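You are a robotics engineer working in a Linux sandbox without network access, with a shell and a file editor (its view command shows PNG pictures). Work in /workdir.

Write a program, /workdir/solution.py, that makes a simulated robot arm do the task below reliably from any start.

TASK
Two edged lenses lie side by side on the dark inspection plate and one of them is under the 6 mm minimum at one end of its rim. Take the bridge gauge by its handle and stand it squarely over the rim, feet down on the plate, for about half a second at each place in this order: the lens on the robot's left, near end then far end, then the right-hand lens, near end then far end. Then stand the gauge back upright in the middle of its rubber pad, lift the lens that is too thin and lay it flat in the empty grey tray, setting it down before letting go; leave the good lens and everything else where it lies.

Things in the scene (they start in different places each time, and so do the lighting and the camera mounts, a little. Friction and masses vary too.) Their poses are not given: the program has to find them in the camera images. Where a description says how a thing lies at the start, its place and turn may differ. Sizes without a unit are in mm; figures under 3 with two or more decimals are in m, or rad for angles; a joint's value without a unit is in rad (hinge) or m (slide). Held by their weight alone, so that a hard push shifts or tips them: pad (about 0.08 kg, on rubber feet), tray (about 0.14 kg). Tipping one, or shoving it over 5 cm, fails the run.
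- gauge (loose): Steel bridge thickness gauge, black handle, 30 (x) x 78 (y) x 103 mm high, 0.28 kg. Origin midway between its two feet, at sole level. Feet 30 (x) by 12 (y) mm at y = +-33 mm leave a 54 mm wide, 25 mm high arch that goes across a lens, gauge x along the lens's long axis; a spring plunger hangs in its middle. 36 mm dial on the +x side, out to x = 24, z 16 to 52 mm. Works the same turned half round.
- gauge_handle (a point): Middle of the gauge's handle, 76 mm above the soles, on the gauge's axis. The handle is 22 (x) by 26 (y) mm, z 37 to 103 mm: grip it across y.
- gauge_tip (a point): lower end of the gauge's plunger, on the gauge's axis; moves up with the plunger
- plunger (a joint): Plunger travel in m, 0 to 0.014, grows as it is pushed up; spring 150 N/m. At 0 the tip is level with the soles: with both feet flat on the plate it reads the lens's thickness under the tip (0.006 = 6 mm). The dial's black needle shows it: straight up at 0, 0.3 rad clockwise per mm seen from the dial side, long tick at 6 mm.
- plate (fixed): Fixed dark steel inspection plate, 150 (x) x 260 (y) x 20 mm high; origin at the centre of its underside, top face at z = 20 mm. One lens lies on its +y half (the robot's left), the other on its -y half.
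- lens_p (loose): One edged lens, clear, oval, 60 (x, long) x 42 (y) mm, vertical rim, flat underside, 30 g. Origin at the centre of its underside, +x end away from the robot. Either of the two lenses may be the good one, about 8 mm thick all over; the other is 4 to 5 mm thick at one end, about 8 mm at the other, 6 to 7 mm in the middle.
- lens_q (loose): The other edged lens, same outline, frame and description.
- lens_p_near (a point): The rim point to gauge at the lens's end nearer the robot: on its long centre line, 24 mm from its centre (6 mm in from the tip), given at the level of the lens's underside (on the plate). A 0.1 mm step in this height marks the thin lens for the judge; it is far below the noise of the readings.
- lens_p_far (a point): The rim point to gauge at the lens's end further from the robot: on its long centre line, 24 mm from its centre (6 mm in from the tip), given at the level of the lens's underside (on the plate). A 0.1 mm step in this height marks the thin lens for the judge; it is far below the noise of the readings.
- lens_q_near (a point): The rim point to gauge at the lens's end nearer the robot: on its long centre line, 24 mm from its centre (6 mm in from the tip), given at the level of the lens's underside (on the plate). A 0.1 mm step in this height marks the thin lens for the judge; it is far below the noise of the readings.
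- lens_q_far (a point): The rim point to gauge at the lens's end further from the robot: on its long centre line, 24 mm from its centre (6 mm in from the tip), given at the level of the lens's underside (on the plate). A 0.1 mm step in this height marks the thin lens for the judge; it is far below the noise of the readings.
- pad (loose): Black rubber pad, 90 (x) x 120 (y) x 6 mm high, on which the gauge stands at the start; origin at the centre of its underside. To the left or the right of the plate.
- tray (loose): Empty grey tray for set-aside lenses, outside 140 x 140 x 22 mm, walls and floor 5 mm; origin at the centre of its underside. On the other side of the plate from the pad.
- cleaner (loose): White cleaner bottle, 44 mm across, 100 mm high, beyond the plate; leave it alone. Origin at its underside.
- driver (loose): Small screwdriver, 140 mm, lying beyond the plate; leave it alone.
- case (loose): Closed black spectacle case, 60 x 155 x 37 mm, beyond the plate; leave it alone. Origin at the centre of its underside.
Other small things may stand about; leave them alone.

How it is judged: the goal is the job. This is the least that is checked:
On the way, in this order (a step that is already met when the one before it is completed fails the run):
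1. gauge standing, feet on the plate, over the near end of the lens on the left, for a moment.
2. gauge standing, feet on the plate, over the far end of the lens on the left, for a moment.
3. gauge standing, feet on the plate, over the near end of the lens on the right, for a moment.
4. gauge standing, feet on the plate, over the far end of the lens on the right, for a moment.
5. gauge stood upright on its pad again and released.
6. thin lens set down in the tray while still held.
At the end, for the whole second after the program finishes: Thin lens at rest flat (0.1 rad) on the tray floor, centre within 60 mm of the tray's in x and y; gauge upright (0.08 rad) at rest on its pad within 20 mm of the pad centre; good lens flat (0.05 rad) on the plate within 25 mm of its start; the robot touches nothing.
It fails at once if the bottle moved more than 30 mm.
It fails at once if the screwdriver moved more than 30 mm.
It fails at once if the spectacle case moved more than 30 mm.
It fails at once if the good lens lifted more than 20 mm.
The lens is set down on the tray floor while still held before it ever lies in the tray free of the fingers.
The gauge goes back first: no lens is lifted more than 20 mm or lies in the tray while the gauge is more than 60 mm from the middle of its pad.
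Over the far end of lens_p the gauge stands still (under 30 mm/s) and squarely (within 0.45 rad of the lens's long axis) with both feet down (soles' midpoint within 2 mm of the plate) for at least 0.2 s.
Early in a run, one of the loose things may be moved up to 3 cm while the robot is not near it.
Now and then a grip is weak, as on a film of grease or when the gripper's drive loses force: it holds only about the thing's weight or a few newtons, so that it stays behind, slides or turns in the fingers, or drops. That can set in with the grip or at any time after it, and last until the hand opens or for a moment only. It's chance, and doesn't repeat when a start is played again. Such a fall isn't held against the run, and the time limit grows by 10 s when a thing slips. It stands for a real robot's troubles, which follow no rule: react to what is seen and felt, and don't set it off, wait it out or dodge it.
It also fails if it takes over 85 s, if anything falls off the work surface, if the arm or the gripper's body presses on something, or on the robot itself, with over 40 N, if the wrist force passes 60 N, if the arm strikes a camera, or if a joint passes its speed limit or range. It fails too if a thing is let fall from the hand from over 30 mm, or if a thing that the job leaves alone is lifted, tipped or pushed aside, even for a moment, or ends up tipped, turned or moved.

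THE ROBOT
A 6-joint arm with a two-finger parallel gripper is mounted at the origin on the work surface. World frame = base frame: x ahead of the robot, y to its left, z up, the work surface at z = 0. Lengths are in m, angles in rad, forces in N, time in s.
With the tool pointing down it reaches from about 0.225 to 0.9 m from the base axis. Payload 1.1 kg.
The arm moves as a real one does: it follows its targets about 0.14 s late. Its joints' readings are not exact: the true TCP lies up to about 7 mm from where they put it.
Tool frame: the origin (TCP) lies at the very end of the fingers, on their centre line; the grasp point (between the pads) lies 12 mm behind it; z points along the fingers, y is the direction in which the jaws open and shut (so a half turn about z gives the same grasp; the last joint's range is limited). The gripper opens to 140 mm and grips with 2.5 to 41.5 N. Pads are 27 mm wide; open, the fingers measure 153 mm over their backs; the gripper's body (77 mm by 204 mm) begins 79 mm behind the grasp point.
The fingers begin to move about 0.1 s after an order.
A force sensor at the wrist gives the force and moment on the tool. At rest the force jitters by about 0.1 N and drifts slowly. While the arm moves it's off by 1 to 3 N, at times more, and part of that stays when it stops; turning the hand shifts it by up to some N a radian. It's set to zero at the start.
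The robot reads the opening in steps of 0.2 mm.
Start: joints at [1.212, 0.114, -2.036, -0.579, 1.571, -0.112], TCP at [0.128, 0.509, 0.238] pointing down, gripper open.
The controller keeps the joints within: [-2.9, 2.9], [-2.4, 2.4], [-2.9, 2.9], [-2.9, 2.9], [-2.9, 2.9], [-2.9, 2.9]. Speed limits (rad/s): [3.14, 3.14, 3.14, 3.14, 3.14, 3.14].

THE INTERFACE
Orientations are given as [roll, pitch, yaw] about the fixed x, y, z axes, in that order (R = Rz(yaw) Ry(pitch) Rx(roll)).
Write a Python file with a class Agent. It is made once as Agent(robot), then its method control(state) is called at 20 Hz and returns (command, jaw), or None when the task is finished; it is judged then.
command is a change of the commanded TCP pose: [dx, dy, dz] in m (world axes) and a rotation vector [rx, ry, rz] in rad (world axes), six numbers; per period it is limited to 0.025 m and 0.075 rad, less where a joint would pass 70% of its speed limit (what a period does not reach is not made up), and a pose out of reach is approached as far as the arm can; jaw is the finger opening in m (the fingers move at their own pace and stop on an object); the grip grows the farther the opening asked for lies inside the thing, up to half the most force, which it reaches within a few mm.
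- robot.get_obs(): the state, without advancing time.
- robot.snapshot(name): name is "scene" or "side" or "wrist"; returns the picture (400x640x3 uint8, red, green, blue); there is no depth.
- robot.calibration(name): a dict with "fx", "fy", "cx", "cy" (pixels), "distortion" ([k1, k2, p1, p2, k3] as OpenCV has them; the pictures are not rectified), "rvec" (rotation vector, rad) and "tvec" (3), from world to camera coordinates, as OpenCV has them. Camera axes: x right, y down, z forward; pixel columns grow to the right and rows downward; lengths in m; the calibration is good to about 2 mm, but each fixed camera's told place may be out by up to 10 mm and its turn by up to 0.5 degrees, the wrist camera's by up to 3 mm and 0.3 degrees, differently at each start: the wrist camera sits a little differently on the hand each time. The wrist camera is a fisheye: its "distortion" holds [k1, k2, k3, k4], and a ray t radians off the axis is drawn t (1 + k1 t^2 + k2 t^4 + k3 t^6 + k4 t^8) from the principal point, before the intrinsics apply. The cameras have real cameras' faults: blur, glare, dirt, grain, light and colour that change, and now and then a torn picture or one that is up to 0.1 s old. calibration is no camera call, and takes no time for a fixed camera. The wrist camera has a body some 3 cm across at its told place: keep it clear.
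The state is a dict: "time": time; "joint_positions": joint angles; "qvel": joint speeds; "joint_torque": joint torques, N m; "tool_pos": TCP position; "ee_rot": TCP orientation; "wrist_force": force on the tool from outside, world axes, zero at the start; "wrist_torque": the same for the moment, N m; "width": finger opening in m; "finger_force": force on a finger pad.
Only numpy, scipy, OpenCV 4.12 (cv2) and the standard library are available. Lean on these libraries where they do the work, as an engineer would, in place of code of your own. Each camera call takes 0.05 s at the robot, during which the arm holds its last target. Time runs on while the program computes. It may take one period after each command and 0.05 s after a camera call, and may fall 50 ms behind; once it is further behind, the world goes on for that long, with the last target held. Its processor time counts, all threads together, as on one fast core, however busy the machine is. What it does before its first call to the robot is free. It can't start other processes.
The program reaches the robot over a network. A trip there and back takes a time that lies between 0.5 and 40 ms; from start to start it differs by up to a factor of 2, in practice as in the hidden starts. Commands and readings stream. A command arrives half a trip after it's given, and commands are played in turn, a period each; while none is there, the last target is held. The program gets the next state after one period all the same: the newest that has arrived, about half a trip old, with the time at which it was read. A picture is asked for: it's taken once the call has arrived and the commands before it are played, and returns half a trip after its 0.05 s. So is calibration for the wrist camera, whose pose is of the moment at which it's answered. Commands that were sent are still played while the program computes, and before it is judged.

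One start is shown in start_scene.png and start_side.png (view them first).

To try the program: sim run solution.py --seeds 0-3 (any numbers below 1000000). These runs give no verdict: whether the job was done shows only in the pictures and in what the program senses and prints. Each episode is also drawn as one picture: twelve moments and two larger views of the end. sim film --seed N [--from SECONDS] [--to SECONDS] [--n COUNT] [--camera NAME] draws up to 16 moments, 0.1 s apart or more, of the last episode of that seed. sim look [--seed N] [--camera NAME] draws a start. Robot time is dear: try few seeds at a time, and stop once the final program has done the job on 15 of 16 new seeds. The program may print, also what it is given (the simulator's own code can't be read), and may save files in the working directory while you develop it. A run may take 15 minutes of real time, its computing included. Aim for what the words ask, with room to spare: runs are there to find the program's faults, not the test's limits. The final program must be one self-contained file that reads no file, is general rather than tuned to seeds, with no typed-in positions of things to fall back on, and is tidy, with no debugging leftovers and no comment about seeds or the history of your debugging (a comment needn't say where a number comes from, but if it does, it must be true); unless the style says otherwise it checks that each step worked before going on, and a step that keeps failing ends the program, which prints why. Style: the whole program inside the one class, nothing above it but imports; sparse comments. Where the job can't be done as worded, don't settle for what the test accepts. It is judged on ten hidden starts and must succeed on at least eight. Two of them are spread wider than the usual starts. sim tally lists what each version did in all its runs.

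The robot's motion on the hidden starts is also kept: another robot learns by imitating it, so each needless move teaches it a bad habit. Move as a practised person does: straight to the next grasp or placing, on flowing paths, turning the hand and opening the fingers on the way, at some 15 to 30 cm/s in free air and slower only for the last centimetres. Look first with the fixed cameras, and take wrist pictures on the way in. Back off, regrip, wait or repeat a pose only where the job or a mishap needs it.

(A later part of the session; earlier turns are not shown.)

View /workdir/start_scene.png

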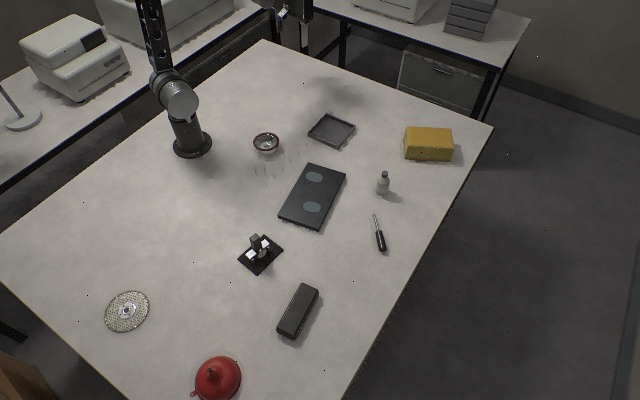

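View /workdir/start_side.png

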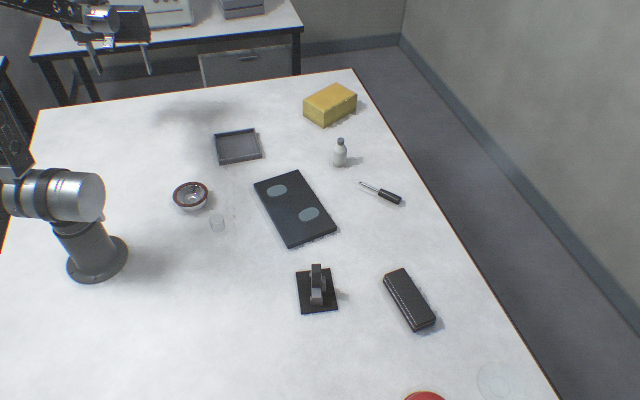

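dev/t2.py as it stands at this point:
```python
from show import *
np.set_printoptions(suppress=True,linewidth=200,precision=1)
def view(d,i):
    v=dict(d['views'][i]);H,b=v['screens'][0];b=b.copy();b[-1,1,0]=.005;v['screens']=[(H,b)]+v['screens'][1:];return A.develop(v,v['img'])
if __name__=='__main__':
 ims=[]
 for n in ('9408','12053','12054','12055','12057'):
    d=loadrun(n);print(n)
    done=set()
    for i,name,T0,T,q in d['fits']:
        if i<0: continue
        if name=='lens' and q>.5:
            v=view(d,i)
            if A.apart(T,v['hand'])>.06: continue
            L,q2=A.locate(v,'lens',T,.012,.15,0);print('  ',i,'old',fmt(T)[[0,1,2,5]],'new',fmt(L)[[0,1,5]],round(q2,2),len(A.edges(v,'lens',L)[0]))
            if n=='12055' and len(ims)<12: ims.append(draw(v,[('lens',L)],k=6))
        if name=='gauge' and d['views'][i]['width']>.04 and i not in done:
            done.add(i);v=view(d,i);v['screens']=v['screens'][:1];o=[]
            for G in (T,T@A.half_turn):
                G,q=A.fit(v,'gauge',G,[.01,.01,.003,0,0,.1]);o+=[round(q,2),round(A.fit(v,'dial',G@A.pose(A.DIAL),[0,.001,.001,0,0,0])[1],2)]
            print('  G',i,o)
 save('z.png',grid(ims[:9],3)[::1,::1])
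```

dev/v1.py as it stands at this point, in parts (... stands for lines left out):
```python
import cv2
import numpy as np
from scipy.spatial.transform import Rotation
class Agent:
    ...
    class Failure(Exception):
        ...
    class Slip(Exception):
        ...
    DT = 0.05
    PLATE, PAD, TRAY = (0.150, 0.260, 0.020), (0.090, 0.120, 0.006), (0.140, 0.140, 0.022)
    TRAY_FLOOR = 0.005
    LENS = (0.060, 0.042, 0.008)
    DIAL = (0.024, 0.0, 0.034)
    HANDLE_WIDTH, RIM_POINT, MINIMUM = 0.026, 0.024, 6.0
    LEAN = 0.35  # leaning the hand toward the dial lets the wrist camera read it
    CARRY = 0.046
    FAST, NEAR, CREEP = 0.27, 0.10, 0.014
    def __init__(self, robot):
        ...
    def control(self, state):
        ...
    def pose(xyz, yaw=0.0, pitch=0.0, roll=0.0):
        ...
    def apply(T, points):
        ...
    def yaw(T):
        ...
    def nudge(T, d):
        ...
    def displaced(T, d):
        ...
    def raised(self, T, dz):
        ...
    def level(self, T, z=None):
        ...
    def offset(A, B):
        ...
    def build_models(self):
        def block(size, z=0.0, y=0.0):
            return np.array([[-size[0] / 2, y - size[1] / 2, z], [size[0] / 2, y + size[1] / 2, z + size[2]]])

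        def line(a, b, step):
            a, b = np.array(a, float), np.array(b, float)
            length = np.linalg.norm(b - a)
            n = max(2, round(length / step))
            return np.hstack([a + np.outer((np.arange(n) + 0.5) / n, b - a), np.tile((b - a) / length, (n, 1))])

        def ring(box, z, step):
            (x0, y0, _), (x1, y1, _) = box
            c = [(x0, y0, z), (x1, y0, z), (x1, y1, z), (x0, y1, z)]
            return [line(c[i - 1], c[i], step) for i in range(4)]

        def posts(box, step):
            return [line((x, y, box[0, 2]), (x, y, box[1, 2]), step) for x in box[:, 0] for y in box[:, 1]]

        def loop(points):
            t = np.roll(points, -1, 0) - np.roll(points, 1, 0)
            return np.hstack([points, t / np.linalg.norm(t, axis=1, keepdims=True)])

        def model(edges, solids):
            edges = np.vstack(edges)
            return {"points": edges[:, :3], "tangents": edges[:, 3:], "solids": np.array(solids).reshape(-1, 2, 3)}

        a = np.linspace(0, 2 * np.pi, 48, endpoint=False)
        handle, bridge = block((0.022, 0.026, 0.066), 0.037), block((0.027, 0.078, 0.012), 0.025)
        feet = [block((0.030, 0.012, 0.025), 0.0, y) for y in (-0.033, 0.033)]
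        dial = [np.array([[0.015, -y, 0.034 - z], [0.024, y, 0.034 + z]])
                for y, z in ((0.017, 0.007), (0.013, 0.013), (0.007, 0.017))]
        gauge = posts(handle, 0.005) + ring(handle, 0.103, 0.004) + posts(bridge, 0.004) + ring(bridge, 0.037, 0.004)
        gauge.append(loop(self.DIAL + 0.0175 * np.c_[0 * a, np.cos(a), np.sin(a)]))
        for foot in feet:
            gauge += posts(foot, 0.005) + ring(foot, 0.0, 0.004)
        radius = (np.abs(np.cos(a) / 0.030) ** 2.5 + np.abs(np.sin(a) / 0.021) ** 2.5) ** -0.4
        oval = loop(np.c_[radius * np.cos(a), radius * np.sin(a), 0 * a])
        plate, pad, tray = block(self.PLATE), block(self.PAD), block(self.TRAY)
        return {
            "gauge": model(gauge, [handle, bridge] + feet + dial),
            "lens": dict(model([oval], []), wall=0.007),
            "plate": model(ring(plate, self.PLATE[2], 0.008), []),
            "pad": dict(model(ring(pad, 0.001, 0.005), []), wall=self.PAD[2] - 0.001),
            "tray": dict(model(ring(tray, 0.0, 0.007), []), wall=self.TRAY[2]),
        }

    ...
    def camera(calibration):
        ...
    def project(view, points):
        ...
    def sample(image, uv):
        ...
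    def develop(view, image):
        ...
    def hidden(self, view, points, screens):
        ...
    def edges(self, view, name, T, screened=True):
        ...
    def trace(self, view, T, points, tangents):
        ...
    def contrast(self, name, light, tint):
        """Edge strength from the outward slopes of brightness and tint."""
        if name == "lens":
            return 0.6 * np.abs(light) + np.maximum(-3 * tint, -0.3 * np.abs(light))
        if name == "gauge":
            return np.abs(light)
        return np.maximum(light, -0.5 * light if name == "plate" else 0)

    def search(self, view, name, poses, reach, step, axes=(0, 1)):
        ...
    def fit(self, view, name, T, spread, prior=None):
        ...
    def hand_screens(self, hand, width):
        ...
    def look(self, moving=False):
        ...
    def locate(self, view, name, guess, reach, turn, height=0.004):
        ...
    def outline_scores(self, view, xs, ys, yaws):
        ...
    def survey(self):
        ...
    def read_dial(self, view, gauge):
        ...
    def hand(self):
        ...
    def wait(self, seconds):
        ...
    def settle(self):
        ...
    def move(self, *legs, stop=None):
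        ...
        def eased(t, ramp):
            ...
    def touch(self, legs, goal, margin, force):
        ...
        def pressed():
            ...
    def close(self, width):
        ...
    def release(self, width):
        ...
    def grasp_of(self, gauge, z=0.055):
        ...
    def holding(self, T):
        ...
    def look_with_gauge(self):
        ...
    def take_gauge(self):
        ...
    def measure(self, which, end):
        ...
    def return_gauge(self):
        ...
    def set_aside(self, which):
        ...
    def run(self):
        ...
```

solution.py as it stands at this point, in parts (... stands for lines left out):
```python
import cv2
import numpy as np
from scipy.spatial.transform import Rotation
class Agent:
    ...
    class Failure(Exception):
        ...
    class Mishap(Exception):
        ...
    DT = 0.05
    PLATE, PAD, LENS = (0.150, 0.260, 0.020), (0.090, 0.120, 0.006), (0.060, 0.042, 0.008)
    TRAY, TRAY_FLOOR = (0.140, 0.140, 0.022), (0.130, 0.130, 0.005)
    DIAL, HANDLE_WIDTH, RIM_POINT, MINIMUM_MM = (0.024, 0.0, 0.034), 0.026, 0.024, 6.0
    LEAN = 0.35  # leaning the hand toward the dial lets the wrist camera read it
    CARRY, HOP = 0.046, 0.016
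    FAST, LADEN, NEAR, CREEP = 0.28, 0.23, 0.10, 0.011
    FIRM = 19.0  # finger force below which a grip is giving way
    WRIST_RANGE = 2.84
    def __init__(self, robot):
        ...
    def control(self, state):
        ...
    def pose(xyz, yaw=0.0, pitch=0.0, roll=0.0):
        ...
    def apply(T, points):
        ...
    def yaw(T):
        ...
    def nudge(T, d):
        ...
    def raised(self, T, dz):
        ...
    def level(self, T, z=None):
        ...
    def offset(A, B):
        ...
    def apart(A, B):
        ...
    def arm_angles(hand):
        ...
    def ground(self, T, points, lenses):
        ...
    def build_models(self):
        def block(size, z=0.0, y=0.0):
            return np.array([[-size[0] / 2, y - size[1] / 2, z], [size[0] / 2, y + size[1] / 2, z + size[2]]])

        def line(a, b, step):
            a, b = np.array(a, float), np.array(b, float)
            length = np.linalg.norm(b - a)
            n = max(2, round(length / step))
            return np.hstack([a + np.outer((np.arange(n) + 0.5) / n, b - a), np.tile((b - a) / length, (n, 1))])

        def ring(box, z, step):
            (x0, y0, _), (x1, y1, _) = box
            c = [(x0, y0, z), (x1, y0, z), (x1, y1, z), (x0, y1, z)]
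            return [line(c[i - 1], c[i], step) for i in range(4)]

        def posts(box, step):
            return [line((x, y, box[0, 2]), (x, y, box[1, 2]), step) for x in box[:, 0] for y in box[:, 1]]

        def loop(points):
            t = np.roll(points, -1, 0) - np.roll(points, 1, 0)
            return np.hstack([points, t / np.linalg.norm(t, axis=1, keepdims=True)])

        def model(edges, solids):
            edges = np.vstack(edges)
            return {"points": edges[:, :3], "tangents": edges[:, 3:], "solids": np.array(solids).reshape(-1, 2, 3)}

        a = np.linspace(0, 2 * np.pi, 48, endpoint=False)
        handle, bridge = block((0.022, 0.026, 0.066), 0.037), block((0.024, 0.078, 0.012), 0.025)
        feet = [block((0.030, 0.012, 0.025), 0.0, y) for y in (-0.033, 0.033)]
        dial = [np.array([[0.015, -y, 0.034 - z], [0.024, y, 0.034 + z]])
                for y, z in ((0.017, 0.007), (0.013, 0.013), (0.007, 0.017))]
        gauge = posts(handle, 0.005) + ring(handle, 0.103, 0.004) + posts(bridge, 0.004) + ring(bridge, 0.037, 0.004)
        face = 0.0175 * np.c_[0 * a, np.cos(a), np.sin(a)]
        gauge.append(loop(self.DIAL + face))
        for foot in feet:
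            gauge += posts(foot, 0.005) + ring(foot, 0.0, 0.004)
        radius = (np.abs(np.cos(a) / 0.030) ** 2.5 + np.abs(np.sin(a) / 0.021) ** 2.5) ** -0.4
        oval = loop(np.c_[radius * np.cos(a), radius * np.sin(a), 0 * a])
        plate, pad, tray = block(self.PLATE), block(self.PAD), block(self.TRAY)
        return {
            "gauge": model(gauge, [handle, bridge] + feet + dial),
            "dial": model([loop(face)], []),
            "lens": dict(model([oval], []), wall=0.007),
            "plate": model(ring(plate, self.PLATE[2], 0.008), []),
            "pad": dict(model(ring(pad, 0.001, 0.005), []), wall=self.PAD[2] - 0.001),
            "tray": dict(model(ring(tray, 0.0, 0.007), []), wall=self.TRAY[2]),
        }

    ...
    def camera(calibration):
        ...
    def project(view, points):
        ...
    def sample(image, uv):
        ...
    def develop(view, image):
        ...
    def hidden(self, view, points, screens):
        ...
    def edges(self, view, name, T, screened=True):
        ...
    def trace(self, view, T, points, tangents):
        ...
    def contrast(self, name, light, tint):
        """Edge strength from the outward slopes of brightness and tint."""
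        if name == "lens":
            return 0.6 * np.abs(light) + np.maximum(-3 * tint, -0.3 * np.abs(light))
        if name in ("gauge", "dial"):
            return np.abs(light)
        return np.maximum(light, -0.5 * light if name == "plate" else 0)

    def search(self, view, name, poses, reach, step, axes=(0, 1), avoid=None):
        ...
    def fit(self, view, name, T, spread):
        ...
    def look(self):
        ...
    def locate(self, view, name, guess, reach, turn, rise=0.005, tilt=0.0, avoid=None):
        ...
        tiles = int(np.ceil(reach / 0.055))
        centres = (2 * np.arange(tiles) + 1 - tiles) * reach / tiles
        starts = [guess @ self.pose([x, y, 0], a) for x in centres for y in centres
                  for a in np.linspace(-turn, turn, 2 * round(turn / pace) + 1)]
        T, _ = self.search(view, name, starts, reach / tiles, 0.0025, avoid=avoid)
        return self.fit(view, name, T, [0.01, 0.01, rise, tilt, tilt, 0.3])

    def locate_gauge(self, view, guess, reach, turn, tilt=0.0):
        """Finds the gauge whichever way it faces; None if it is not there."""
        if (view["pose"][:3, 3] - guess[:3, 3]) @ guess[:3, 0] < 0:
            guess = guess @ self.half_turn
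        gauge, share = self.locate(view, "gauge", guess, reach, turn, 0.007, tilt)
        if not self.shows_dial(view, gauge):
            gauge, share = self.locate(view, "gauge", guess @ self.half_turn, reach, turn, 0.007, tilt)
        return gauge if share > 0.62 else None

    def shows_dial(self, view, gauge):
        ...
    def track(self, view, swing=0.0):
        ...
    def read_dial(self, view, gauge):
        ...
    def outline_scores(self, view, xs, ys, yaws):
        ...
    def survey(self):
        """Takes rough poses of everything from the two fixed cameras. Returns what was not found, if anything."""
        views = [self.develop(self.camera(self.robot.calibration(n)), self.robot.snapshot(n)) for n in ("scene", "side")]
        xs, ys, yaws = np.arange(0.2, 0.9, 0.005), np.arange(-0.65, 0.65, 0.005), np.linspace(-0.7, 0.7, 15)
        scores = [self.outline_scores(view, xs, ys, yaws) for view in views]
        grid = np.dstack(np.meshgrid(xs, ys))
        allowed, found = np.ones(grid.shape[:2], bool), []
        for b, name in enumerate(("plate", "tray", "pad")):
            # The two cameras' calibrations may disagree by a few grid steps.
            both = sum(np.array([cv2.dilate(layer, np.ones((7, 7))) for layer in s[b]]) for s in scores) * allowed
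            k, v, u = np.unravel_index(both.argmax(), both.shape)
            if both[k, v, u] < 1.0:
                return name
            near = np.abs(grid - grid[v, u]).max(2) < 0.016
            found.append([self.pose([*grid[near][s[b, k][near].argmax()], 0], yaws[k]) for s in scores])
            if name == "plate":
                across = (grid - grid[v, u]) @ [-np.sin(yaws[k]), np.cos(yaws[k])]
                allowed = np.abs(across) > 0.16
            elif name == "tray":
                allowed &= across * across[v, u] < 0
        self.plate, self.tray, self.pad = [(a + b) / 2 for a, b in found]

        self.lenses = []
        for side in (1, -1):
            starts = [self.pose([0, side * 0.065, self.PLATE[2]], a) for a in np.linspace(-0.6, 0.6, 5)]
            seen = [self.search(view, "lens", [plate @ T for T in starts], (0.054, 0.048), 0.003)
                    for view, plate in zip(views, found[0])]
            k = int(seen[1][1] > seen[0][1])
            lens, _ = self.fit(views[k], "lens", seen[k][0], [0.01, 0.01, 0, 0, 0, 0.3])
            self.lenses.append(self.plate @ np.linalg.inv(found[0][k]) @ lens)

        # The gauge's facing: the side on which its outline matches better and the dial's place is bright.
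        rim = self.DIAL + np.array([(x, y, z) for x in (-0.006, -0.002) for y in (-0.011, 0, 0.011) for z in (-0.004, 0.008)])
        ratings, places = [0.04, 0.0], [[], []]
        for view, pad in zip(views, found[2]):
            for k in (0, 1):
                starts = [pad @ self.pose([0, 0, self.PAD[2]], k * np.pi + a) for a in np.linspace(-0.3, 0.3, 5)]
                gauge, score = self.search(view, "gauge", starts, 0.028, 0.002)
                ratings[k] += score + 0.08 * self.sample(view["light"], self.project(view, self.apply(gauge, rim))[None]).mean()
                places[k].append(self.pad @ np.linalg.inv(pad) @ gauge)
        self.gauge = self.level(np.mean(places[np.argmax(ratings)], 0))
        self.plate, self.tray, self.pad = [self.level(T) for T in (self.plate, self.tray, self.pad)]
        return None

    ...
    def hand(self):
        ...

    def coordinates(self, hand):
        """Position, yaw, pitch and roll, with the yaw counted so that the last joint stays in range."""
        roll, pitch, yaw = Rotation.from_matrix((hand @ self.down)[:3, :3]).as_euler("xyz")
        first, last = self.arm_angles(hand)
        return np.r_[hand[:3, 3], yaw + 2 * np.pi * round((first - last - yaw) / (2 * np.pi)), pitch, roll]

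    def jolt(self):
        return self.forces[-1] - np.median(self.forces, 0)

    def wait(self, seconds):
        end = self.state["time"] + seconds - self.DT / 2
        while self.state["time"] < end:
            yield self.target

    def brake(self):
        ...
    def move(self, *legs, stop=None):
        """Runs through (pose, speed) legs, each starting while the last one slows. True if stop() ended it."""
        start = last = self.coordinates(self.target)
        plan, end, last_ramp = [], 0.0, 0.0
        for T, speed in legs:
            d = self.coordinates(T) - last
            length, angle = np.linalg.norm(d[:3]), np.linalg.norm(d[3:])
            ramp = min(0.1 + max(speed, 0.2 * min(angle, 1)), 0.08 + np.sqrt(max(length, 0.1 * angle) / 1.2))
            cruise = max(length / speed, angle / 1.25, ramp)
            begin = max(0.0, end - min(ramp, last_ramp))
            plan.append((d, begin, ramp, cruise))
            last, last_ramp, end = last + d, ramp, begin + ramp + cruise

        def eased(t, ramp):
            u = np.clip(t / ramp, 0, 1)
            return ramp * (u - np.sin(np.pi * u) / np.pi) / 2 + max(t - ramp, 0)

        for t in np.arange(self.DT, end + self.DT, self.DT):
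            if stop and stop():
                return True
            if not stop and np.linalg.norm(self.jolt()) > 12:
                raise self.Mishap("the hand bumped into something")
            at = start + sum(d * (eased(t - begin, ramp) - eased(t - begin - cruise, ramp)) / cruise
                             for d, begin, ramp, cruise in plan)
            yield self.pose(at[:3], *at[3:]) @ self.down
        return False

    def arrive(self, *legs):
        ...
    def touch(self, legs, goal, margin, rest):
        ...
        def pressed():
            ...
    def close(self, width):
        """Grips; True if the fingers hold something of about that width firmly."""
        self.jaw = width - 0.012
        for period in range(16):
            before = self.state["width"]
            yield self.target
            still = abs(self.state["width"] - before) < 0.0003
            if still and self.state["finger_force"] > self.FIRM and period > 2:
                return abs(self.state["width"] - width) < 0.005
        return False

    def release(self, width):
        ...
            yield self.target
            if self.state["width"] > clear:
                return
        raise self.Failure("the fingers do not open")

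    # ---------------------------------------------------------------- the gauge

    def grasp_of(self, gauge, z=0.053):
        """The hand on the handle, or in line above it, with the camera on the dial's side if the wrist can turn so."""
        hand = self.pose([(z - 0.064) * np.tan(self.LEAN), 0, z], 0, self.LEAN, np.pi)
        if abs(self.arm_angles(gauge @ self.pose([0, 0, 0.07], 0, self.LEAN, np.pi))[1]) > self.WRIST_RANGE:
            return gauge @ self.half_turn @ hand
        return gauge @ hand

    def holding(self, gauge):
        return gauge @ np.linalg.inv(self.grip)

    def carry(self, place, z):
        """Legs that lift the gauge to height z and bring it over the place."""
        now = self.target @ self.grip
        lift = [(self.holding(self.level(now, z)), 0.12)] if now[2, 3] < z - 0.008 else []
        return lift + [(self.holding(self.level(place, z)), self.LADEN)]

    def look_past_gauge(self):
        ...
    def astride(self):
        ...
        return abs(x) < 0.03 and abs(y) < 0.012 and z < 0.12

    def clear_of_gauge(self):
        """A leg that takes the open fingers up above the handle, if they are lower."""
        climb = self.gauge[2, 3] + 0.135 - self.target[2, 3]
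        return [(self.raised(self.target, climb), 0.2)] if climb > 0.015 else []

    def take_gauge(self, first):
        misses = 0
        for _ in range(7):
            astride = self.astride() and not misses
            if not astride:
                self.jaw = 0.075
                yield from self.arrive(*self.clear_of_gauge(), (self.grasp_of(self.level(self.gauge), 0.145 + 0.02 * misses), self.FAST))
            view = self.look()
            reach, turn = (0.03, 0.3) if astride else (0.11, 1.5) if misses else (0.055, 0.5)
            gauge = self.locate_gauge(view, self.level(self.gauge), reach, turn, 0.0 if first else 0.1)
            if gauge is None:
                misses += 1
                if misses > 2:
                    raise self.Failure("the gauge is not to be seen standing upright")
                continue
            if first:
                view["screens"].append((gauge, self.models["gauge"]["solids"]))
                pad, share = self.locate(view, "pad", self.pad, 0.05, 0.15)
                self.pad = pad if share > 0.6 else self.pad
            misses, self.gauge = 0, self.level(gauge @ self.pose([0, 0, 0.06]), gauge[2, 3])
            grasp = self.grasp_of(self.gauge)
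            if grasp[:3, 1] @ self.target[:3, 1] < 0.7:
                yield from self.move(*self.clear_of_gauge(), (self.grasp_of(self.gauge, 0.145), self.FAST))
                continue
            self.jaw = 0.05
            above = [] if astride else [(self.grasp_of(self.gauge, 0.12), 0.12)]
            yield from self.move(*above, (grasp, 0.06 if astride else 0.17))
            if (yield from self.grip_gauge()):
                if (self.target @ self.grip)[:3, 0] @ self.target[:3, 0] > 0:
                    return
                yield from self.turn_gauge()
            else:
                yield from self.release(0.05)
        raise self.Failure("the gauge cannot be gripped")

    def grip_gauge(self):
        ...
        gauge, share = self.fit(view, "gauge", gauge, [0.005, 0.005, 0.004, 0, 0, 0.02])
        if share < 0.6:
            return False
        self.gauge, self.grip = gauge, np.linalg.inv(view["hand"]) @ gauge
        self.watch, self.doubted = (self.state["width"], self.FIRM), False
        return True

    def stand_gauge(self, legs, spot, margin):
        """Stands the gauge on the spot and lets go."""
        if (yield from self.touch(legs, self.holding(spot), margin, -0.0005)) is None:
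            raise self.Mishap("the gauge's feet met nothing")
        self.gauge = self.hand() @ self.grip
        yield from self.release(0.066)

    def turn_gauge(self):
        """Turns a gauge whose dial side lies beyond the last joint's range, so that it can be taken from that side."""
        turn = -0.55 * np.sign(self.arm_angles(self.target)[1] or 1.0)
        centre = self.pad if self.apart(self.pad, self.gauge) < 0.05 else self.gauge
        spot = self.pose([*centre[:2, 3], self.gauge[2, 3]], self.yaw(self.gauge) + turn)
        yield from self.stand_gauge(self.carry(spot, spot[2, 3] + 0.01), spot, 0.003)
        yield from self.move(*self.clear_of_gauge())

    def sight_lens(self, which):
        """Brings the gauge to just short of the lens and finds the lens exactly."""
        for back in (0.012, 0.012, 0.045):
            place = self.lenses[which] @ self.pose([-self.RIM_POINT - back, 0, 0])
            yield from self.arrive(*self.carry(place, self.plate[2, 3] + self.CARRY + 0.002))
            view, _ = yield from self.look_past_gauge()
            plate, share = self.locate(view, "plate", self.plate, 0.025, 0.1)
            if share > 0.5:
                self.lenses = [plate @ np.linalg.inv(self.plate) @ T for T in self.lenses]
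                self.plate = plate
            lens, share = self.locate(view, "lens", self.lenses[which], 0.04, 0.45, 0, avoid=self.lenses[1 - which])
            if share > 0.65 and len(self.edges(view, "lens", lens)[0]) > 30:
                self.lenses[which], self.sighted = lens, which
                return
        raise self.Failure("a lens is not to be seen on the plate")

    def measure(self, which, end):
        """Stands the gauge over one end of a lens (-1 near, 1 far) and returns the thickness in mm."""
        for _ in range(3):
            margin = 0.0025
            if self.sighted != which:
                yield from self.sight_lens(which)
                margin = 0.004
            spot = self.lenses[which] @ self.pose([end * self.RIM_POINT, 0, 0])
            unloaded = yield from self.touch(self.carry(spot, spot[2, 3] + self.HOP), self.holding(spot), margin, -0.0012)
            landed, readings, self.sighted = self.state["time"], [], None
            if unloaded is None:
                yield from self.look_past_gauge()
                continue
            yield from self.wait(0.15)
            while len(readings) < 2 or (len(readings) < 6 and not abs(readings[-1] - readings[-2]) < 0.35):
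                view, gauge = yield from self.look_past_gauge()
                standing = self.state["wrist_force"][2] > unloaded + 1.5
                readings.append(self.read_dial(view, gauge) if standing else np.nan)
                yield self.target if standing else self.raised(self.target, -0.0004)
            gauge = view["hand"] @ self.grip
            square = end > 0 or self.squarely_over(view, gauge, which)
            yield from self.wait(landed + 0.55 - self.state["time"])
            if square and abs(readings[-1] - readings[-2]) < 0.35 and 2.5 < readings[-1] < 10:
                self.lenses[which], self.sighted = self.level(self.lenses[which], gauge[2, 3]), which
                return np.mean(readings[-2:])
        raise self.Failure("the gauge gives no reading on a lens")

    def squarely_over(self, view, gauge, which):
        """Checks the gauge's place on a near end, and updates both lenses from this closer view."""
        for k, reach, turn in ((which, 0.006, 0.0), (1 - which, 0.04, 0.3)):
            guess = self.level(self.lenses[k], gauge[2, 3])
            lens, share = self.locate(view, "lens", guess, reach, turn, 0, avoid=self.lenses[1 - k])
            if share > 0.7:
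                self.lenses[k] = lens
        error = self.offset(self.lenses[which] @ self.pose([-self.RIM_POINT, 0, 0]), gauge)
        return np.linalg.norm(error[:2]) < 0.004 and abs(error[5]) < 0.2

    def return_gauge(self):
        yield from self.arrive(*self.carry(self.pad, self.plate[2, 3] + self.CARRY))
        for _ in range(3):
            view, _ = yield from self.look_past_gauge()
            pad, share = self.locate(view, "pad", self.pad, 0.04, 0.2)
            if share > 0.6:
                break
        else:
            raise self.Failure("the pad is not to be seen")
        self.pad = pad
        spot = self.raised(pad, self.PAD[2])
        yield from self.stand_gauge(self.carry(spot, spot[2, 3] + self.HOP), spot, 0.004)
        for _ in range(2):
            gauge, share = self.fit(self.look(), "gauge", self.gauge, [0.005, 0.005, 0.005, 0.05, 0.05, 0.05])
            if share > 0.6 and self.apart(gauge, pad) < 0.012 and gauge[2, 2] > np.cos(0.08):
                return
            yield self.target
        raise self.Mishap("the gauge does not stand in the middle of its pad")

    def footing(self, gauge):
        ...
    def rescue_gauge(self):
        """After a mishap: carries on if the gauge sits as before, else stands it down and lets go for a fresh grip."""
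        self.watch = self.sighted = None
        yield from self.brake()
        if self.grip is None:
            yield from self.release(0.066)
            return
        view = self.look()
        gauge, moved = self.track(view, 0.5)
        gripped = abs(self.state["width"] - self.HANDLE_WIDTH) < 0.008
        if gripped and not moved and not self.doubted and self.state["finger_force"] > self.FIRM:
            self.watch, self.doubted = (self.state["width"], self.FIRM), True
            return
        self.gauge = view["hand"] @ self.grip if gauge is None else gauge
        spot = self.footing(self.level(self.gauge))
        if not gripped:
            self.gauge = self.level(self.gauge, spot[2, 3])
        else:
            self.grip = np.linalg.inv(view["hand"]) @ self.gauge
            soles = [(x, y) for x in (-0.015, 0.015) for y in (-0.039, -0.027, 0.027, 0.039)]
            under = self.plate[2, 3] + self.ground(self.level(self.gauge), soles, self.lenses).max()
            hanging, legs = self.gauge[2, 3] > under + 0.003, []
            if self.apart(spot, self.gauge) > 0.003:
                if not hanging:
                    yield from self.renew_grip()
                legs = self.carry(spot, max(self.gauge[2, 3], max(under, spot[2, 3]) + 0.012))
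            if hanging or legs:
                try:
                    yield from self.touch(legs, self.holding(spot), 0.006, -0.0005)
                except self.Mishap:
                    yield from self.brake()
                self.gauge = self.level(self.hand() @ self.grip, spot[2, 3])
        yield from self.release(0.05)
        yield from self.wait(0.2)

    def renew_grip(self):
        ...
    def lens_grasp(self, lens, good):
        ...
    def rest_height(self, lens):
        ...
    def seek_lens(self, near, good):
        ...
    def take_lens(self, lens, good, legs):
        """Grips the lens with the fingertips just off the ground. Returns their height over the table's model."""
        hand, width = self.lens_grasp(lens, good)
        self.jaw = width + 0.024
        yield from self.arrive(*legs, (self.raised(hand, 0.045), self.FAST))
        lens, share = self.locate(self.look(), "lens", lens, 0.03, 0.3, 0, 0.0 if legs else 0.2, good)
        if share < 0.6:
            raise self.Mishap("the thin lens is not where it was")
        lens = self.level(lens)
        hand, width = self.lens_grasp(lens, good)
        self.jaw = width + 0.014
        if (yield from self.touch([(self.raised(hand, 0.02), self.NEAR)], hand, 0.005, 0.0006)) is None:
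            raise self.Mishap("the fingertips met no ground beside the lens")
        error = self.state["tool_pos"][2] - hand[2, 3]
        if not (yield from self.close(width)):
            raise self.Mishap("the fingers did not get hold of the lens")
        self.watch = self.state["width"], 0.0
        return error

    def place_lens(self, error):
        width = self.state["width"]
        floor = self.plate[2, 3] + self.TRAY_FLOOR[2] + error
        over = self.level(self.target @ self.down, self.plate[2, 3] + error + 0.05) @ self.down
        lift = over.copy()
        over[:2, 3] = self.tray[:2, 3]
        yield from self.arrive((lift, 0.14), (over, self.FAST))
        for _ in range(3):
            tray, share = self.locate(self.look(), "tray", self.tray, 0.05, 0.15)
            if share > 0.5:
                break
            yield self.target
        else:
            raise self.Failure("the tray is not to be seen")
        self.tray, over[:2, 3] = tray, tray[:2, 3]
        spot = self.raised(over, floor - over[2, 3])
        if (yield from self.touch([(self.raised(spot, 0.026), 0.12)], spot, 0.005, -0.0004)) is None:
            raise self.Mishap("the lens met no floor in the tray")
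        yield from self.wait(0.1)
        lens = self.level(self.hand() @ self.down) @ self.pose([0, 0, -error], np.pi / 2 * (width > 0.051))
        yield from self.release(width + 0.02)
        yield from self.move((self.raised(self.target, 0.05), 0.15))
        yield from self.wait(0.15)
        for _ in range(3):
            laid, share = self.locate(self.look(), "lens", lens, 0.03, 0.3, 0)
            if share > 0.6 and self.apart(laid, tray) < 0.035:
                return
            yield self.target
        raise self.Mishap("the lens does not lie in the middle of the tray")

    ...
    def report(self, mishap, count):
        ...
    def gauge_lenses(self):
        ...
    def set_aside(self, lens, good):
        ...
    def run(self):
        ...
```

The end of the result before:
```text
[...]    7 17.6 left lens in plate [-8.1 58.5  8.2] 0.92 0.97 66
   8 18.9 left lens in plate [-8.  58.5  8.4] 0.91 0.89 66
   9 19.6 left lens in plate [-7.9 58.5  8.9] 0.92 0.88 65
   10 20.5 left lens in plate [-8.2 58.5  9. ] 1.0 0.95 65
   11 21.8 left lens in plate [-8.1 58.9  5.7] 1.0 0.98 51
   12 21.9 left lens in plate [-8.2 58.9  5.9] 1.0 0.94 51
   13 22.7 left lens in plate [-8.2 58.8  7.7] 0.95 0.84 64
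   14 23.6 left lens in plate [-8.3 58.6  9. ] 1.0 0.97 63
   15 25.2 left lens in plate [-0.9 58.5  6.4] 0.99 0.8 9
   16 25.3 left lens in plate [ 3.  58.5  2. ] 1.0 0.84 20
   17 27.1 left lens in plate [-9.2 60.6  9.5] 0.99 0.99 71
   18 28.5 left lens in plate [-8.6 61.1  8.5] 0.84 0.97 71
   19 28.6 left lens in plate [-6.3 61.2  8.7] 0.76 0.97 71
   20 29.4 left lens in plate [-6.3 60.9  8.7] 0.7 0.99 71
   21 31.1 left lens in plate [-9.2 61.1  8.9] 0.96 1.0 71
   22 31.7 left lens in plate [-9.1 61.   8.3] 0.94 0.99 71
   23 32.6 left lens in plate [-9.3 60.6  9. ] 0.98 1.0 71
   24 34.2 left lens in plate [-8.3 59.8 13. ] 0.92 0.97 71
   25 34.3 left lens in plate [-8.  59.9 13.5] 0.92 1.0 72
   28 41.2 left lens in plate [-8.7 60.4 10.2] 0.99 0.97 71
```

```bash
cd /workdir/dev; cat > t4.py <<'E'
from t2 import *
import sys
n,a,b=sys.argv[1],float(sys.argv[2]),float(sys.argv[3])
d=loadrun(n);L=[l for l in d['log'] if a<l[0]['time']<b];p0=L[0][1][:3,3].copy()
for l in L:
  s=l[0];print('%.2f'%s['time'],(s['tool_pos']-p0)*1000,(l[1][:3,3]-p0)*1000,s['wrist_force'],np.round(s['ee_rot'][1]*1000,1))
E
python3 t4.py 12053 9.4 13.0
```

```text
9.42 [-0.   0.1  2.7] [0. 0. 0.] [ 0.6  0.1 -2.7] 347.0
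9.47 [0.  0.2 1.9] [ 0.   0.  -0.5] [ 0.5  0.1 -2.9] 346.8
9.52 [0.1 0.2 1.4] [ 0.   0.  -1.1] [ 0.4 -0.5 -2.4] 346.4
9.57 [0.1 0.2 1. ] [ 0.   0.  -1.7] [ 0.5 -0.2 -2.1] 346.1
9.62 [0.1 0.2 0.5] [ 0.   0.  -2.2] [ 0.4 -0.5 -1.8] 346.0
9.67 [ 0.1  0.2 -0.1] [ 0.   0.  -2.8] [ 0.8 -0.5 -1.7] 345.9
9.72 [ 0.3  0.2 -0.4] [ 0.   0.  -1.6] [ 0.3 -0.6  3.1] 345.4
9.77 [ 0.6  0.3 -0.5] [ 0.   0.  -1.6] [-0.4 -0.9  4.6] 344.3
9.82 [ 0.8  0.3 -0.5] [ 0.   0.  -1.6] [-0.9 -0.7  6. ] 343.7
9.87 [ 0.8  0.3 -0.5] [ 0.   0.  -1.6] [-0.7 -0.3  6.1] 343.7
9.92 [ 0.8  0.3 -0.5] [ 0.   0.  -1.6] [-0.7 -0.4  5.9] 343.7
10.03 [ 0.8  0.3 -0.5] [ 0.   0.  -1.6] [-0.7 -0.5  5.8] 343.7
10.14 [ 0.8  0.4 -0.5] [ 0.   0.  -1.6] [-0.6 -0.5  5.6] 343.7
10.19 [ 0.8  0.3 -0.5] [ 0.   0.  -1.6] [-0.5 -0.5  5.8] 343.7
10.24 [ 0.8  0.4 -0.5] [ 0.   0.  -1.6] [-0.8 -0.4  5.9] 343.7
10.29 [ 0.8  0.3 -0.5] [ 0.  -0.  -1.4] [-0.8 -0.5  5.8] 343.7
10.34 [ 0.8  0.3 -0.5] [ 0.  -0.  -0.1] [-0.6 -0.5  6. ] 343.7
10.39 [ 0.8  0.3 -0.5] [ 0.  -0.   2.9] [-0.6 -0.4  6. ] 343.7
10.44 [ 0.8  0.3 -0.5] [ 0. -0.  7.] [-0.6 -0.4  5.8] 343.7
10.49 [ 0.7  0.4 -0.4] [ 0.2 -0.  11.1] [ 1.6  0.7 -0.2] 344.1
10.54 [-0.4  0.2 -0. ] [ 1.7 -0.2 14. ] [ 1.2 -0.2 -2.6] 347.5
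10.59 [-1.8  0.2  1.5] [ 5.3 -0.8 15.3] [ 0.4 -0.3 -3.3] 351.5
10.64 [-2.1  0.2  4.5] [11.1 -1.6 15.5] [ 0.3  0.7 -3.9] 352.8
10.69 [-1.   0.1  8.3] [18.8 -2.8 15.5] [-1.   0.1 -3.9] 351.8
10.74 [ 1.8 -0.2 11.8] [27.2 -4.  15.5] [ 0.3  0.9 -3.5] 349.5
10.79 [ 6.4 -0.7 14.6] [35.2 -5.2 15.5] [ 0.6 -0.  -3.6] 347.0
10.84 [12.6 -1.5 16.3] [41.5 -6.1 15.5] [ 0.4  0.2 -3.5] 345.2
10.89 [19.7 -2.6 16.8] [45.5 -6.7 14.8] [-0.4 -0.5 -3.7] 344.6
10.94 [27.2 -3.7 16.7] [47.4 -7.  12.8] [ 0.8 -0.6 -3.4] 344.8
10.99 [34.3 -4.9 16.3] [47.8 -7.   9.5] [ 1.1 -0.5 -2.7] 344.9
11.04 [40.1 -5.8 15.7] [47.8 -7.   6. ] [ 1.4  0.  -1.8] 344.6
11.09 [44.1 -6.4 14.5] [47.8 -7.   3.4] [ 2.  -0.  -2.5] 344.2
11.14 [46.2 -6.8 12.3] [47.8 -7.   2. ] [ 2.5  0.4 -2.8] 344.9
11.19 [46.4 -6.9  9.2] [47.8 -7.   1.4] [ 1.  -0.1 -3.3] 347.5
11.24 [46.6 -6.9  6.3] [47.8 -7.   0.8] [ 1.   0.1 -3.8] 348.5
11.29 [47.1 -6.9  4.2] [47.8 -7.   0.3] [ 0.1  0.5 -3.4] 348.1
11.34 [47.3 -6.9  2.8] [47.8 -7.  -0.3] [ 0.6 -0.4 -2.9] 347.8
11.39 [47.4 -7.   1.9] [47.8 -7.  -0.8] [ 0.5 -0.  -2.6] 347.4
11.44 [47.6 -7.   1.4] [47.8 -7.  -1.4] [ 0.5 -0.1 -2.4] 346.8
11.49 [47.7 -7.   0.9] [47.8 -7.  -1.9] [ 0.4  0.1 -2.2] 346.3
11.54 [47.8 -7.   0.4] [47.8 -7.  -2.5] [ 0.4 -0.6 -2.1] 346.0
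11.59 [47.8 -7.  -0.1] [47.8 -7.  -1.3] [-0.3 -0.9  2.8] 345.8
11.64 [48.3 -6.9 -0.1] [47.8 -7.  -1.3] [-0.3 -0.3  4.3] 344.5
11.69 [48.5 -6.9 -0.1] [47.8 -7.  -1.3] [-0.4 -0.4  4.8] 343.8
11.74 [48.5 -6.9 -0.1] [47.8 -7.  -1.3] [ 0.  -0.1  3.9] 343.8
11.79 [48.5 -6.9 -0.1] [47.8 -7.  -1.3] [-0.3 -0.2  4.1] 343.8
11.91 [48.5 -6.9 -0.2] [47.8 -7.  -1.3] [-0.4 -0.7  5.2] 343.8
12.03 [48.5 -6.9 -0.2] [47.8 -7.  -1.3] [-0.4 -0.5  5.8] 343.8
12.07 [48.5 -7.  -0.2] [47.8 -7.  -1.3] [-0.4 -0.4  5.9] 343.8
12.12 [48.5 -7.  -0.2] [47.8 -7.  -1.3] [-0.4 -0.6  5.9] 343.8
12.18 [48.5 -7.  -0.2] [47.8 -7.  -1.1] [-0.3 -0.6  5.9] 343.8
12.22 [48.5 -7.  -0.2] [47.8 -7.   0.5] [-0.3 -0.5  5.9] 343.8
12.28 [48.5 -7.  -0.2] [47.8 -7.   4.2] [-0.4 -0.6  6.1] 343.8
12.32 [48.5 -7.  -0.2] [47.8 -7.   9.5] [-0.4 -0.5  5.9] 343.8
12.38 [48.3 -6.9 -0.1] [47.8 -7.  15.5] [2.4 0.1 1.8] 344.4
12.43 [46.9 -7.   0.2] [47.6 -7.5 20.9] [ 1.1 -0.4 -3.1] 349.0
12.47 [45.1 -7.   1.9] [46.8 -9.6 24.6] [ 1.1  0.2 -3.7] 354.5
12.53 [44.5 -7.   5.9] [ 45.1 -13.8  26.2] [ 0.6 -0.7 -4.7] 356.3
12.57 [44.8 -7.2 11.6] [ 42.4 -20.6  26.5] [ 0.1 -0.1 -3.7] 354.6
12.62 [45.6 -8.1 17.5] [ 38.8 -29.5  26.5] [ 1.1  0.  -3.2] 350.9
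12.68 [ 45.8 -10.5  22.3] [ 34.7 -39.8  26.5] [ 1.4  0.7 -3.2] 347.0
12.72 [ 45.1 -15.1  25.5] [ 30.5 -50.5  26.5] [ 2.3  1.  -2. ] 343.9
12.78 [ 42.3 -21.8  26.7] [ 26.2 -61.2  26.5] [ 1.5  0.3 -1.7] 345.0
12.82 [ 38.3 -30.5  26.6] [ 22.  -71.9  26.5] [ 1.5  0.6 -3.4] 346.6
12.88 [ 34.  -40.4  26.2] [ 17.7 -82.6  26.5] [ 0.6  0.1 -4.7] 348.2
12.93 [ 29.6 -50.9  26. ] [ 13.6 -92.9  26.5] [ 1.1 -0.7 -3.7] 349.1
12.97 [ 25.3 -61.6  25.9] [  10.  -102.    26.5] [-1.1 -0.7 -4.4] 349.4
```

```bash
cd /workdir; python3 - <<'E'
s=open('solution.py').read()
def rep(a,b):
    global s
    assert s.count(a)==1,(s.count(a),a)
    s=s.replace(a,b)
def between(a,b,new):
    global s
    i=s.index(a);j=s.index(b,i);s=s[:i]+new+s[j:]
rep('''            "dial": model([loop(face)], []),
''','')
rep('if name in ("gauge", "dial"):','if name == "gauge":')
rep('''        face = 0.0175 * np.c_[0 * a, np.cos(a), np.sin(a)]
        gauge.append(loop(self.DIAL + face))
''','''        gauge.append(loop(self.DIAL + 0.0175 * np.c_[0 * a, np.cos(a), np.sin(a)]))
''')
between('    def locate_gauge','    def track','''    def locate_gauge(self, view, guess, reach, turn, tilt):
        """Finds the gauge whichever way it faces; None if it is not there."""
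        if (view["pose"][:3, 3] - guess[:3, 3]) @ guess[:3, 0] < 0:
            guess = guess @ self.half_turn
        gauge, share = self.locate(view, "gauge", guess, reach, turn, 0.007, tilt)
        patch = np.array([(0, y, z) for y in np.linspace(-0.009, 0.009, 7) for z in np.linspace(-0.01, 0.01, 7)])
        spots = self.apply(gauge, [patch + self.DIAL, patch + (0.011, 0, 0.085)])
        face, handle = self.sample(view["light"], self.project(view, spots))
        if np.percentile(face, 25) < np.median(handle) + 0.2:
            gauge, share = self.locate(view, "gauge", guess @ self.half_turn, reach, turn, 0.007, tilt)
            share -= 0.1
        return gauge if share > 0.65 else None

''')
rep('k * np.pi + a) for a in np.linspace(-0.3, 0.3, 5)]','k * np.pi + a) for a in np.linspace(-0.6, 0.6, 7)]')
rep('''    def jolt(self):
        return self.forces[-1] - np.median(self.forces, 0)
''','''    def jolt(self):
        """The sudden change in wrist force, leaving out the easing of a press."""
        return np.maximum(self.forces[-1] - np.median(self.forces, 0), (-np.inf, -np.inf, 0))
''')
rep('''        """Runs through (pose, speed) legs, each starting while the last one slows. True if stop() ended it."""''',
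'''        """Runs through (pose, speed[, ramp time]) legs, each starting while the last slows. True if stop() ended it."""''')
rep('for T, speed in legs:','for T, speed, *gentle in legs:')
rep('''            cruise = max(length''','''            ramp = max([ramp, *gentle])
            cruise = max(length''')
rep("return abs(self.state[\"width\"] - width) < 0.005","return -0.004 < self.state[\"width\"] - width < 0.009")
between('    def grasp_of','    def holding','''    def twist(self, gauge):
        """How far the hand has to be turned from square with the gauge to keep the last joint in range."""
        last, now = self.arm_angles(gauge @ self.pose([0, 0, 0.07], 0, self.LEAN, np.pi))[1], self.arm_angles(self.target)[1]
        if abs(now) > 2 and abs(last) > 2.8 and now * last < 0:
            last += 2 * np.pi * np.sign(now)
        return 0.92 * (last - np.clip(last, -self.WRIST_RANGE, self.WRIST_RANGE))

    def on_handle(self, z=0.055):
        """The hand in the gauge's frame: on the handle or in line above it, with the camera on the dial's side."""
        return self.pose([(z - 0.066) * np.tan(self.LEAN), 0, z], 0, self.LEAN, np.pi)

    def grasp_of(self, gauge, *z):
        return self.level(gauge) @ self.pose([0, 0, 0], self.twist(gauge)) @ self.on_handle(*z)

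''')
rep('''        now = self.target @ self.grip
        lift = [(self.holding(self.level(now, z)), 0.12)] if now[2, 3] < z - 0.008 else []
''','''        now = self.target @ self.grip
        climb = z - now[2, 3]
        # A brisk lift-off sways the hand, and the plunger would drag the lens along.
        lift = [(self.holding(self.level(now, z)), 0.03 + 2 * climb, 0.3)] if climb > 0.006 else []
''')
between('    def take_gauge','    def stand_gauge','''    def sight_gauge(self, astride, first):
        """Finds the standing gauge exactly, from where the hand is if it is astride the handle, else from above."""
        for attempt in range(4):
            if attempt or not astride:
                self.jaw, astride = 0.075, False
                hover = self.grasp_of(self.gauge, 0.145 + 0.02 * max(attempt - 1, 0))
                yield from self.arrive(*self.clear_of_gauge(), (hover, self.FAST))
            view = self.look()
            reach, turn = (0.03, 0.6) if astride else (0.055, 0.8) if attempt < 2 else (0.11, 1.5)
            gauge = self.locate_gauge(view, self.level(self.gauge), reach, turn, 0.0 if first else 0.1)
            if gauge is not None:
                break
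        else:
            raise self.Failure("the gauge is not to be seen standing upright")
        if first and not astride:
            screened = dict(view, screens=view["screens"] + [(gauge, self.models["gauge"]["solids"])])
            pad, share = self.locate(screened, "pad", self.pad, 0.05, 0.15)
            if share > 0.6:
                self.pad, self.plate = pad, self.level(self.plate, pad[2, 3])
                self.lenses = [self.level(T, pad[2, 3] + self.PLATE[2]) for T in self.lenses]
                gauge, _ = self.fit(view, "gauge", self.level(gauge, pad[2, 3] + self.PAD[2]), [0.01, 0.01, 0.0005, 0, 0, 0.1])
        self.gauge = self.level(gauge @ self.pose([0, 0, 0.06]), gauge[2, 3])

    def take_gauge(self, first):
        for _ in range(6):
            yield from self.sight_gauge(self.astride(), first)
            grasp, twist = self.grasp_of(self.gauge), self.twist(self.gauge)
            if abs(self.coordinates(grasp)[3] - self.coordinates(self.target)[3]) > 1:
                yield from self.move(*self.clear_of_gauge())
                continue
            self.jaw = 0.05
            if self.astride():
                yield from self.move((grasp, 0.06))
            else:
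                yield from self.move((self.grasp_of(self.gauge, 0.12), 0.12), (grasp, 0.17))
            held = yield from self.close(self.HANDLE_WIDTH)
            square = self.state["width"] < self.HANDLE_WIDTH + 0.001
            if held and square and self.note_grip():
                return
            if held and twist and not square:
                # The wrist cannot turn square to this gauge, so the gauge is turned to the wrist.
                self.grip = np.linalg.inv(self.target) @ self.gauge
                spot = self.gauge @ self.pose([0, 0, 0], twist + 0.1 * np.sign(twist))
                yield from self.stand_gauge(self.carry(spot, spot[2, 3] + 0.007), spot, 0.002)
            else:
                yield from self.release(0.05)
            yield from self.wait(0.1)
        raise self.Failure("the gauge cannot be gripped")

    def note_grip(self):
        """Measures how the gauge sits in the hand and starts watching the grip. False if it is not seen there."""
        view = self.look()
        self.target = view["hand"]
        expected = self.level(view["hand"] @ np.linalg.inv(self.on_handle()))
        gauge, _ = self.search(view, "gauge", [expected], 0.008, 0.001)
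        gauge, share = self.fit(view, "gauge", gauge, [0.005, 0.005, 0.002, 0, 0, 0.02])
        if share > 0.6:
            self.gauge, self.grip = gauge, np.linalg.inv(view["hand"]) @ gauge
            self.watch, self.doubted = (self.state["width"], self.FIRM), False
        return share > 0.6

''')
between('    def turn_gauge','    def sight_lens','')
rep("margin = 0.004\n","margin = 0.005\n")
rep("margin, -0.0012)","margin, -0.0008)")
rep("2.5 < readings[-1] < 10","2 < readings[-1] < 10")
between('    def squarely_over','    def return_gauge','''    def squarely_over(self, view, gauge, which):
        """Checks the gauge's place on a near end, and takes the other lens's rough place from the same picture."""
        own, other = [self.level(self.lenses[k], gauge[2, 3]) for k in (which, 1 - which)]
        if which == 0:
            seen, share = self.locate(view, "lens", other, 0.04, 0.3, 0, avoid=own)
            self.lenses[1] = seen if share > 0.7 else other
        seen, share = self.locate(view, "lens", own, 0.0075, 0, 0)
        error = self.offset((seen if share > 0.65 else own) @ self.pose([-self.RIM_POINT, 0, 0]), gauge)
        return np.linalg.norm(error[:2]) < 0.005 and abs(error[5]) < 0.2

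''')
rep("spot, 0.004)\n        for _ in range(2):","spot, 0.005)\n        for _ in range(2):")
rep("under + 0.003, []","under + 0.004, []")
rep("hand, 0.005, 0.0006)","hand, 0.006, 0.0006)")
rep("self.TRAY_FLOOR[2] + error\n","self.TRAY_FLOOR[2] + error + 0.0015\n")
open('solution.py','w').write(s)
E
sim run dev/rec.py --seeds 3,9,20,21
```

```text
seed 3: ran (32.53 s, 0.32 s of it while the program computed)
  peaks (forces smoothed over 0.04 s; joint_speed as a share of its limit): {'wrist_N': 20.62, 'joint_speed': 0.38}
  printed:
    6.3 s: the grip gave way.
      12.3 gauge[-2 2 1 y54 q0.94] pad[0 -0 2 y61 q0.96] gauge[0 0 -2 y28 q0.88] plate[3 4 -2 y17 q0.82] lens[-3 -3 0 y16 q0.86]  TOUCH dz=2.9 
      14.2 dial 7.1(F10.9) dial 7.1(F10.8) lens[-4 -8 0 y-46 q0.97] lens[0 -0 0 y-18 q0.82]  TOUCH dz=0.4 
      17.4 dial 3.0(F7.6) dial 3.0(F7.5) plate[1 0 2 y3 q0.84] lens[0 1 -0 y8 q0.92]  TOUCH dz=-1.7 
      19.4 dial 7.4(F10.3) dial 7.4(F10.4) lens[-1 0 0 y-17 q0.96]  TOUCH dz=0.3 
      22.8 dial 7.5(F8.9) dial 7.3(F8.8) pad[-4 1 0 y-6 q0.97]  TOUCH dz=1.9 
    Near and far end in mm: left 7.1, 3.0; right 7.4, 7.4.
      26.7 lens[-6 -1 -0 y-11 q0.87]  TOUCH dz=-1.5 
      30.1 tray[16 1 3 y-14 q0.91]  TOUCH dz=2.2 
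    The left lens lies in the tray.
    lens[-0 8 -0 y10 q0.92]  /workdir/data/r_1799221339_20193.pkl
seed 9: ran (35.3 s, 0.53 s of it while the program computed)
  peaks (forces smoothed over 0.04 s; joint_speed as a share of its limit): {'wrist_N': 15.69, 'joint_speed': 0.44}
  printed:
      8.7 gauge[7 -42 3 y217 q0.82] gauge[-7 42 2 y215 q0.92] pad[11 -14 1 y-27 q0.99] gauge[-5 -3 -1 y3 q0.88] pad[0 4 0 y2 q1.00]  TOUCH dz=1.0 
      14.3 gauge[-2 -1 -0 y-30 q0.78] plate[6 -14 -1 y-2 q1.00] lens[1 -3 0 y-27 q0.90]  TOUCH dz=1.4 
      16.3 dial 7.4(F10.4) dial 7.4(F10.2) lens[0 -3 0 y140 q0.81] lens[0 0 0 y-27 q0.96]  TOUCH dz=0.3 
      19.5 dial 7.4(F8.5) dial 7.4(F8.3) plate[-2 0 0 y-1 q0.73] lens[3 2 0 y-26 q0.84]  TOUCH dz=0.2 
      21.4 dial 6.8(F8.5) dial 6.8(F8.7) lens[1 0 0 y-10 q0.78]  TOUCH dz=0.4 
      25.9 dial 3.1(F7.9) dial 3.1(F8.1) pad[1 1 1 y-12 q0.83]  TOUCH dz=0.9 
    Near and far end in mm: left 7.4, 7.4; right 6.8, 3.1.
      29.9 lens[-6 0 0 y-11 q0.86]  TOUCH dz=1.4 
      32.8 tray[17 0 -2 y-2 q0.86]  TOUCH dz=0.8 
    The right lens lies in the tray.
    lens[-0 8 0 y-1 q0.98]  /workdir/data/r_1799221341_20196.pkl
seed 20: ran (28.81 s, 0.33 s of it while the program computed)
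  peaks (forces smoothed over 0.04 s; joint_speed as a share of its limit): {'wrist_N': 18.76, 'joint_speed': 0.21}
  printed:
      7.0 gauge[-2 4 1 y-17 q0.89] pad[-4 5 1 y-23 q0.94] plate[-3 3 0 y-5 q0.99] lens[-1 1 0 y-11 q0.98]  TOUCH dz=1.8 
      9.0 dial 7.7(F10.5) dial 7.7(F10.5) lens[-2 2 0 y54 q0.86] lens[0 -0 0 y-16 q0.96]  TOUCH dz=0.3 
      12.5 dial 7.4(F8.9) dial 7.4(F9.2) plate[1 0 -0 y1 q1.00] lens[1 -0 -0 y-11 q0.89]  TOUCH dz=-0.0 
      14.4 dial 7.1(F10.2) dial 6.9(F10.2) lens[1 -0 0 y-37 q0.84]  TOUCH dz=0.3 
      19.0 dial 2.8(F7.7) dial 2.8(F7.4) pad[1 0 0 y-0 q0.92]  TOUCH dz=2.0 
    Near and far end in mm: left 7.7, 7.4; right 7.0, 2.8.
      23.3 lens[-8 2 0 y8 q0.98]  TOUCH dz=0.5 
      26.4 tray[-3 -16 4 y-26 q0.94]  TOUCH dz=0.6 
    The right lens lies in the tray.
    lens[-0 -4 0 y4 q1.00]  /workdir/data/r_1799221334_20194.pkl
seed 21: ran (29.92 s, 0.33 s of it while the program computed)
  peaks (forces smoothed over 0.04 s; joint_speed as a share of its limit): {'wrist_N': 17.94, 'joint_speed': 0.34}
  printed:
      9.3 gauge[4 2 -0 y-96 q0.90] pad[6 -5 -0 y19 q1.00] plate[11 1 1 y22 q0.78] lens[-5 -3 0 y-16 q0.89]  TOUCH dz=0.7 
      11.3 dial 7.6(F9.2) dial 7.9(F9.0) lens[-10 -3 0 y123 q0.80] lens[-0 0 0 y16 q0.88]  TOUCH dz=0.3 
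      14.7 dial 7.6(F8.9) dial 7.6(F9.0) plate[-2 -0 -1 y1 q0.99] lens[4 1 0 y4 q0.87]  TOUCH dz=0.5 
      16.7 dial 7.1(F12.0) dial 7.3(F12.2) lens[0 0 0 y-25 q0.80]  TOUCH dz=0.3 
      20.2 dial 3.1(F10.6) dial 2.9(F10.3) pad[0 0 1 y2 q0.98]  TOUCH dz=1.0 
    Near and far end in mm: left 7.7, 7.6; right 7.2, 3.0.
      23.6 lens[-6 1 0 y-5 q0.86]  TOUCH dz=2.1 
      27.5 tray[28 -29 3 y-38 q1.00]  TOUCH dz=1.3 
    The right lens lies in the tray.
    lens[-1 8 0 y12 q0.89]  /workdir/data/r_1799221335_20198.pkl
seed 3 drawn, picture: /workdir/pics/film_32_3.png
seed 9 drawn, picture: /workdir/pics/film_32_9.png
seed 20 drawn, picture: /workdir/pics/film_32_20.png
seed 21 drawn, picture: /workdir/pics/film_32_21.png
4 run
```

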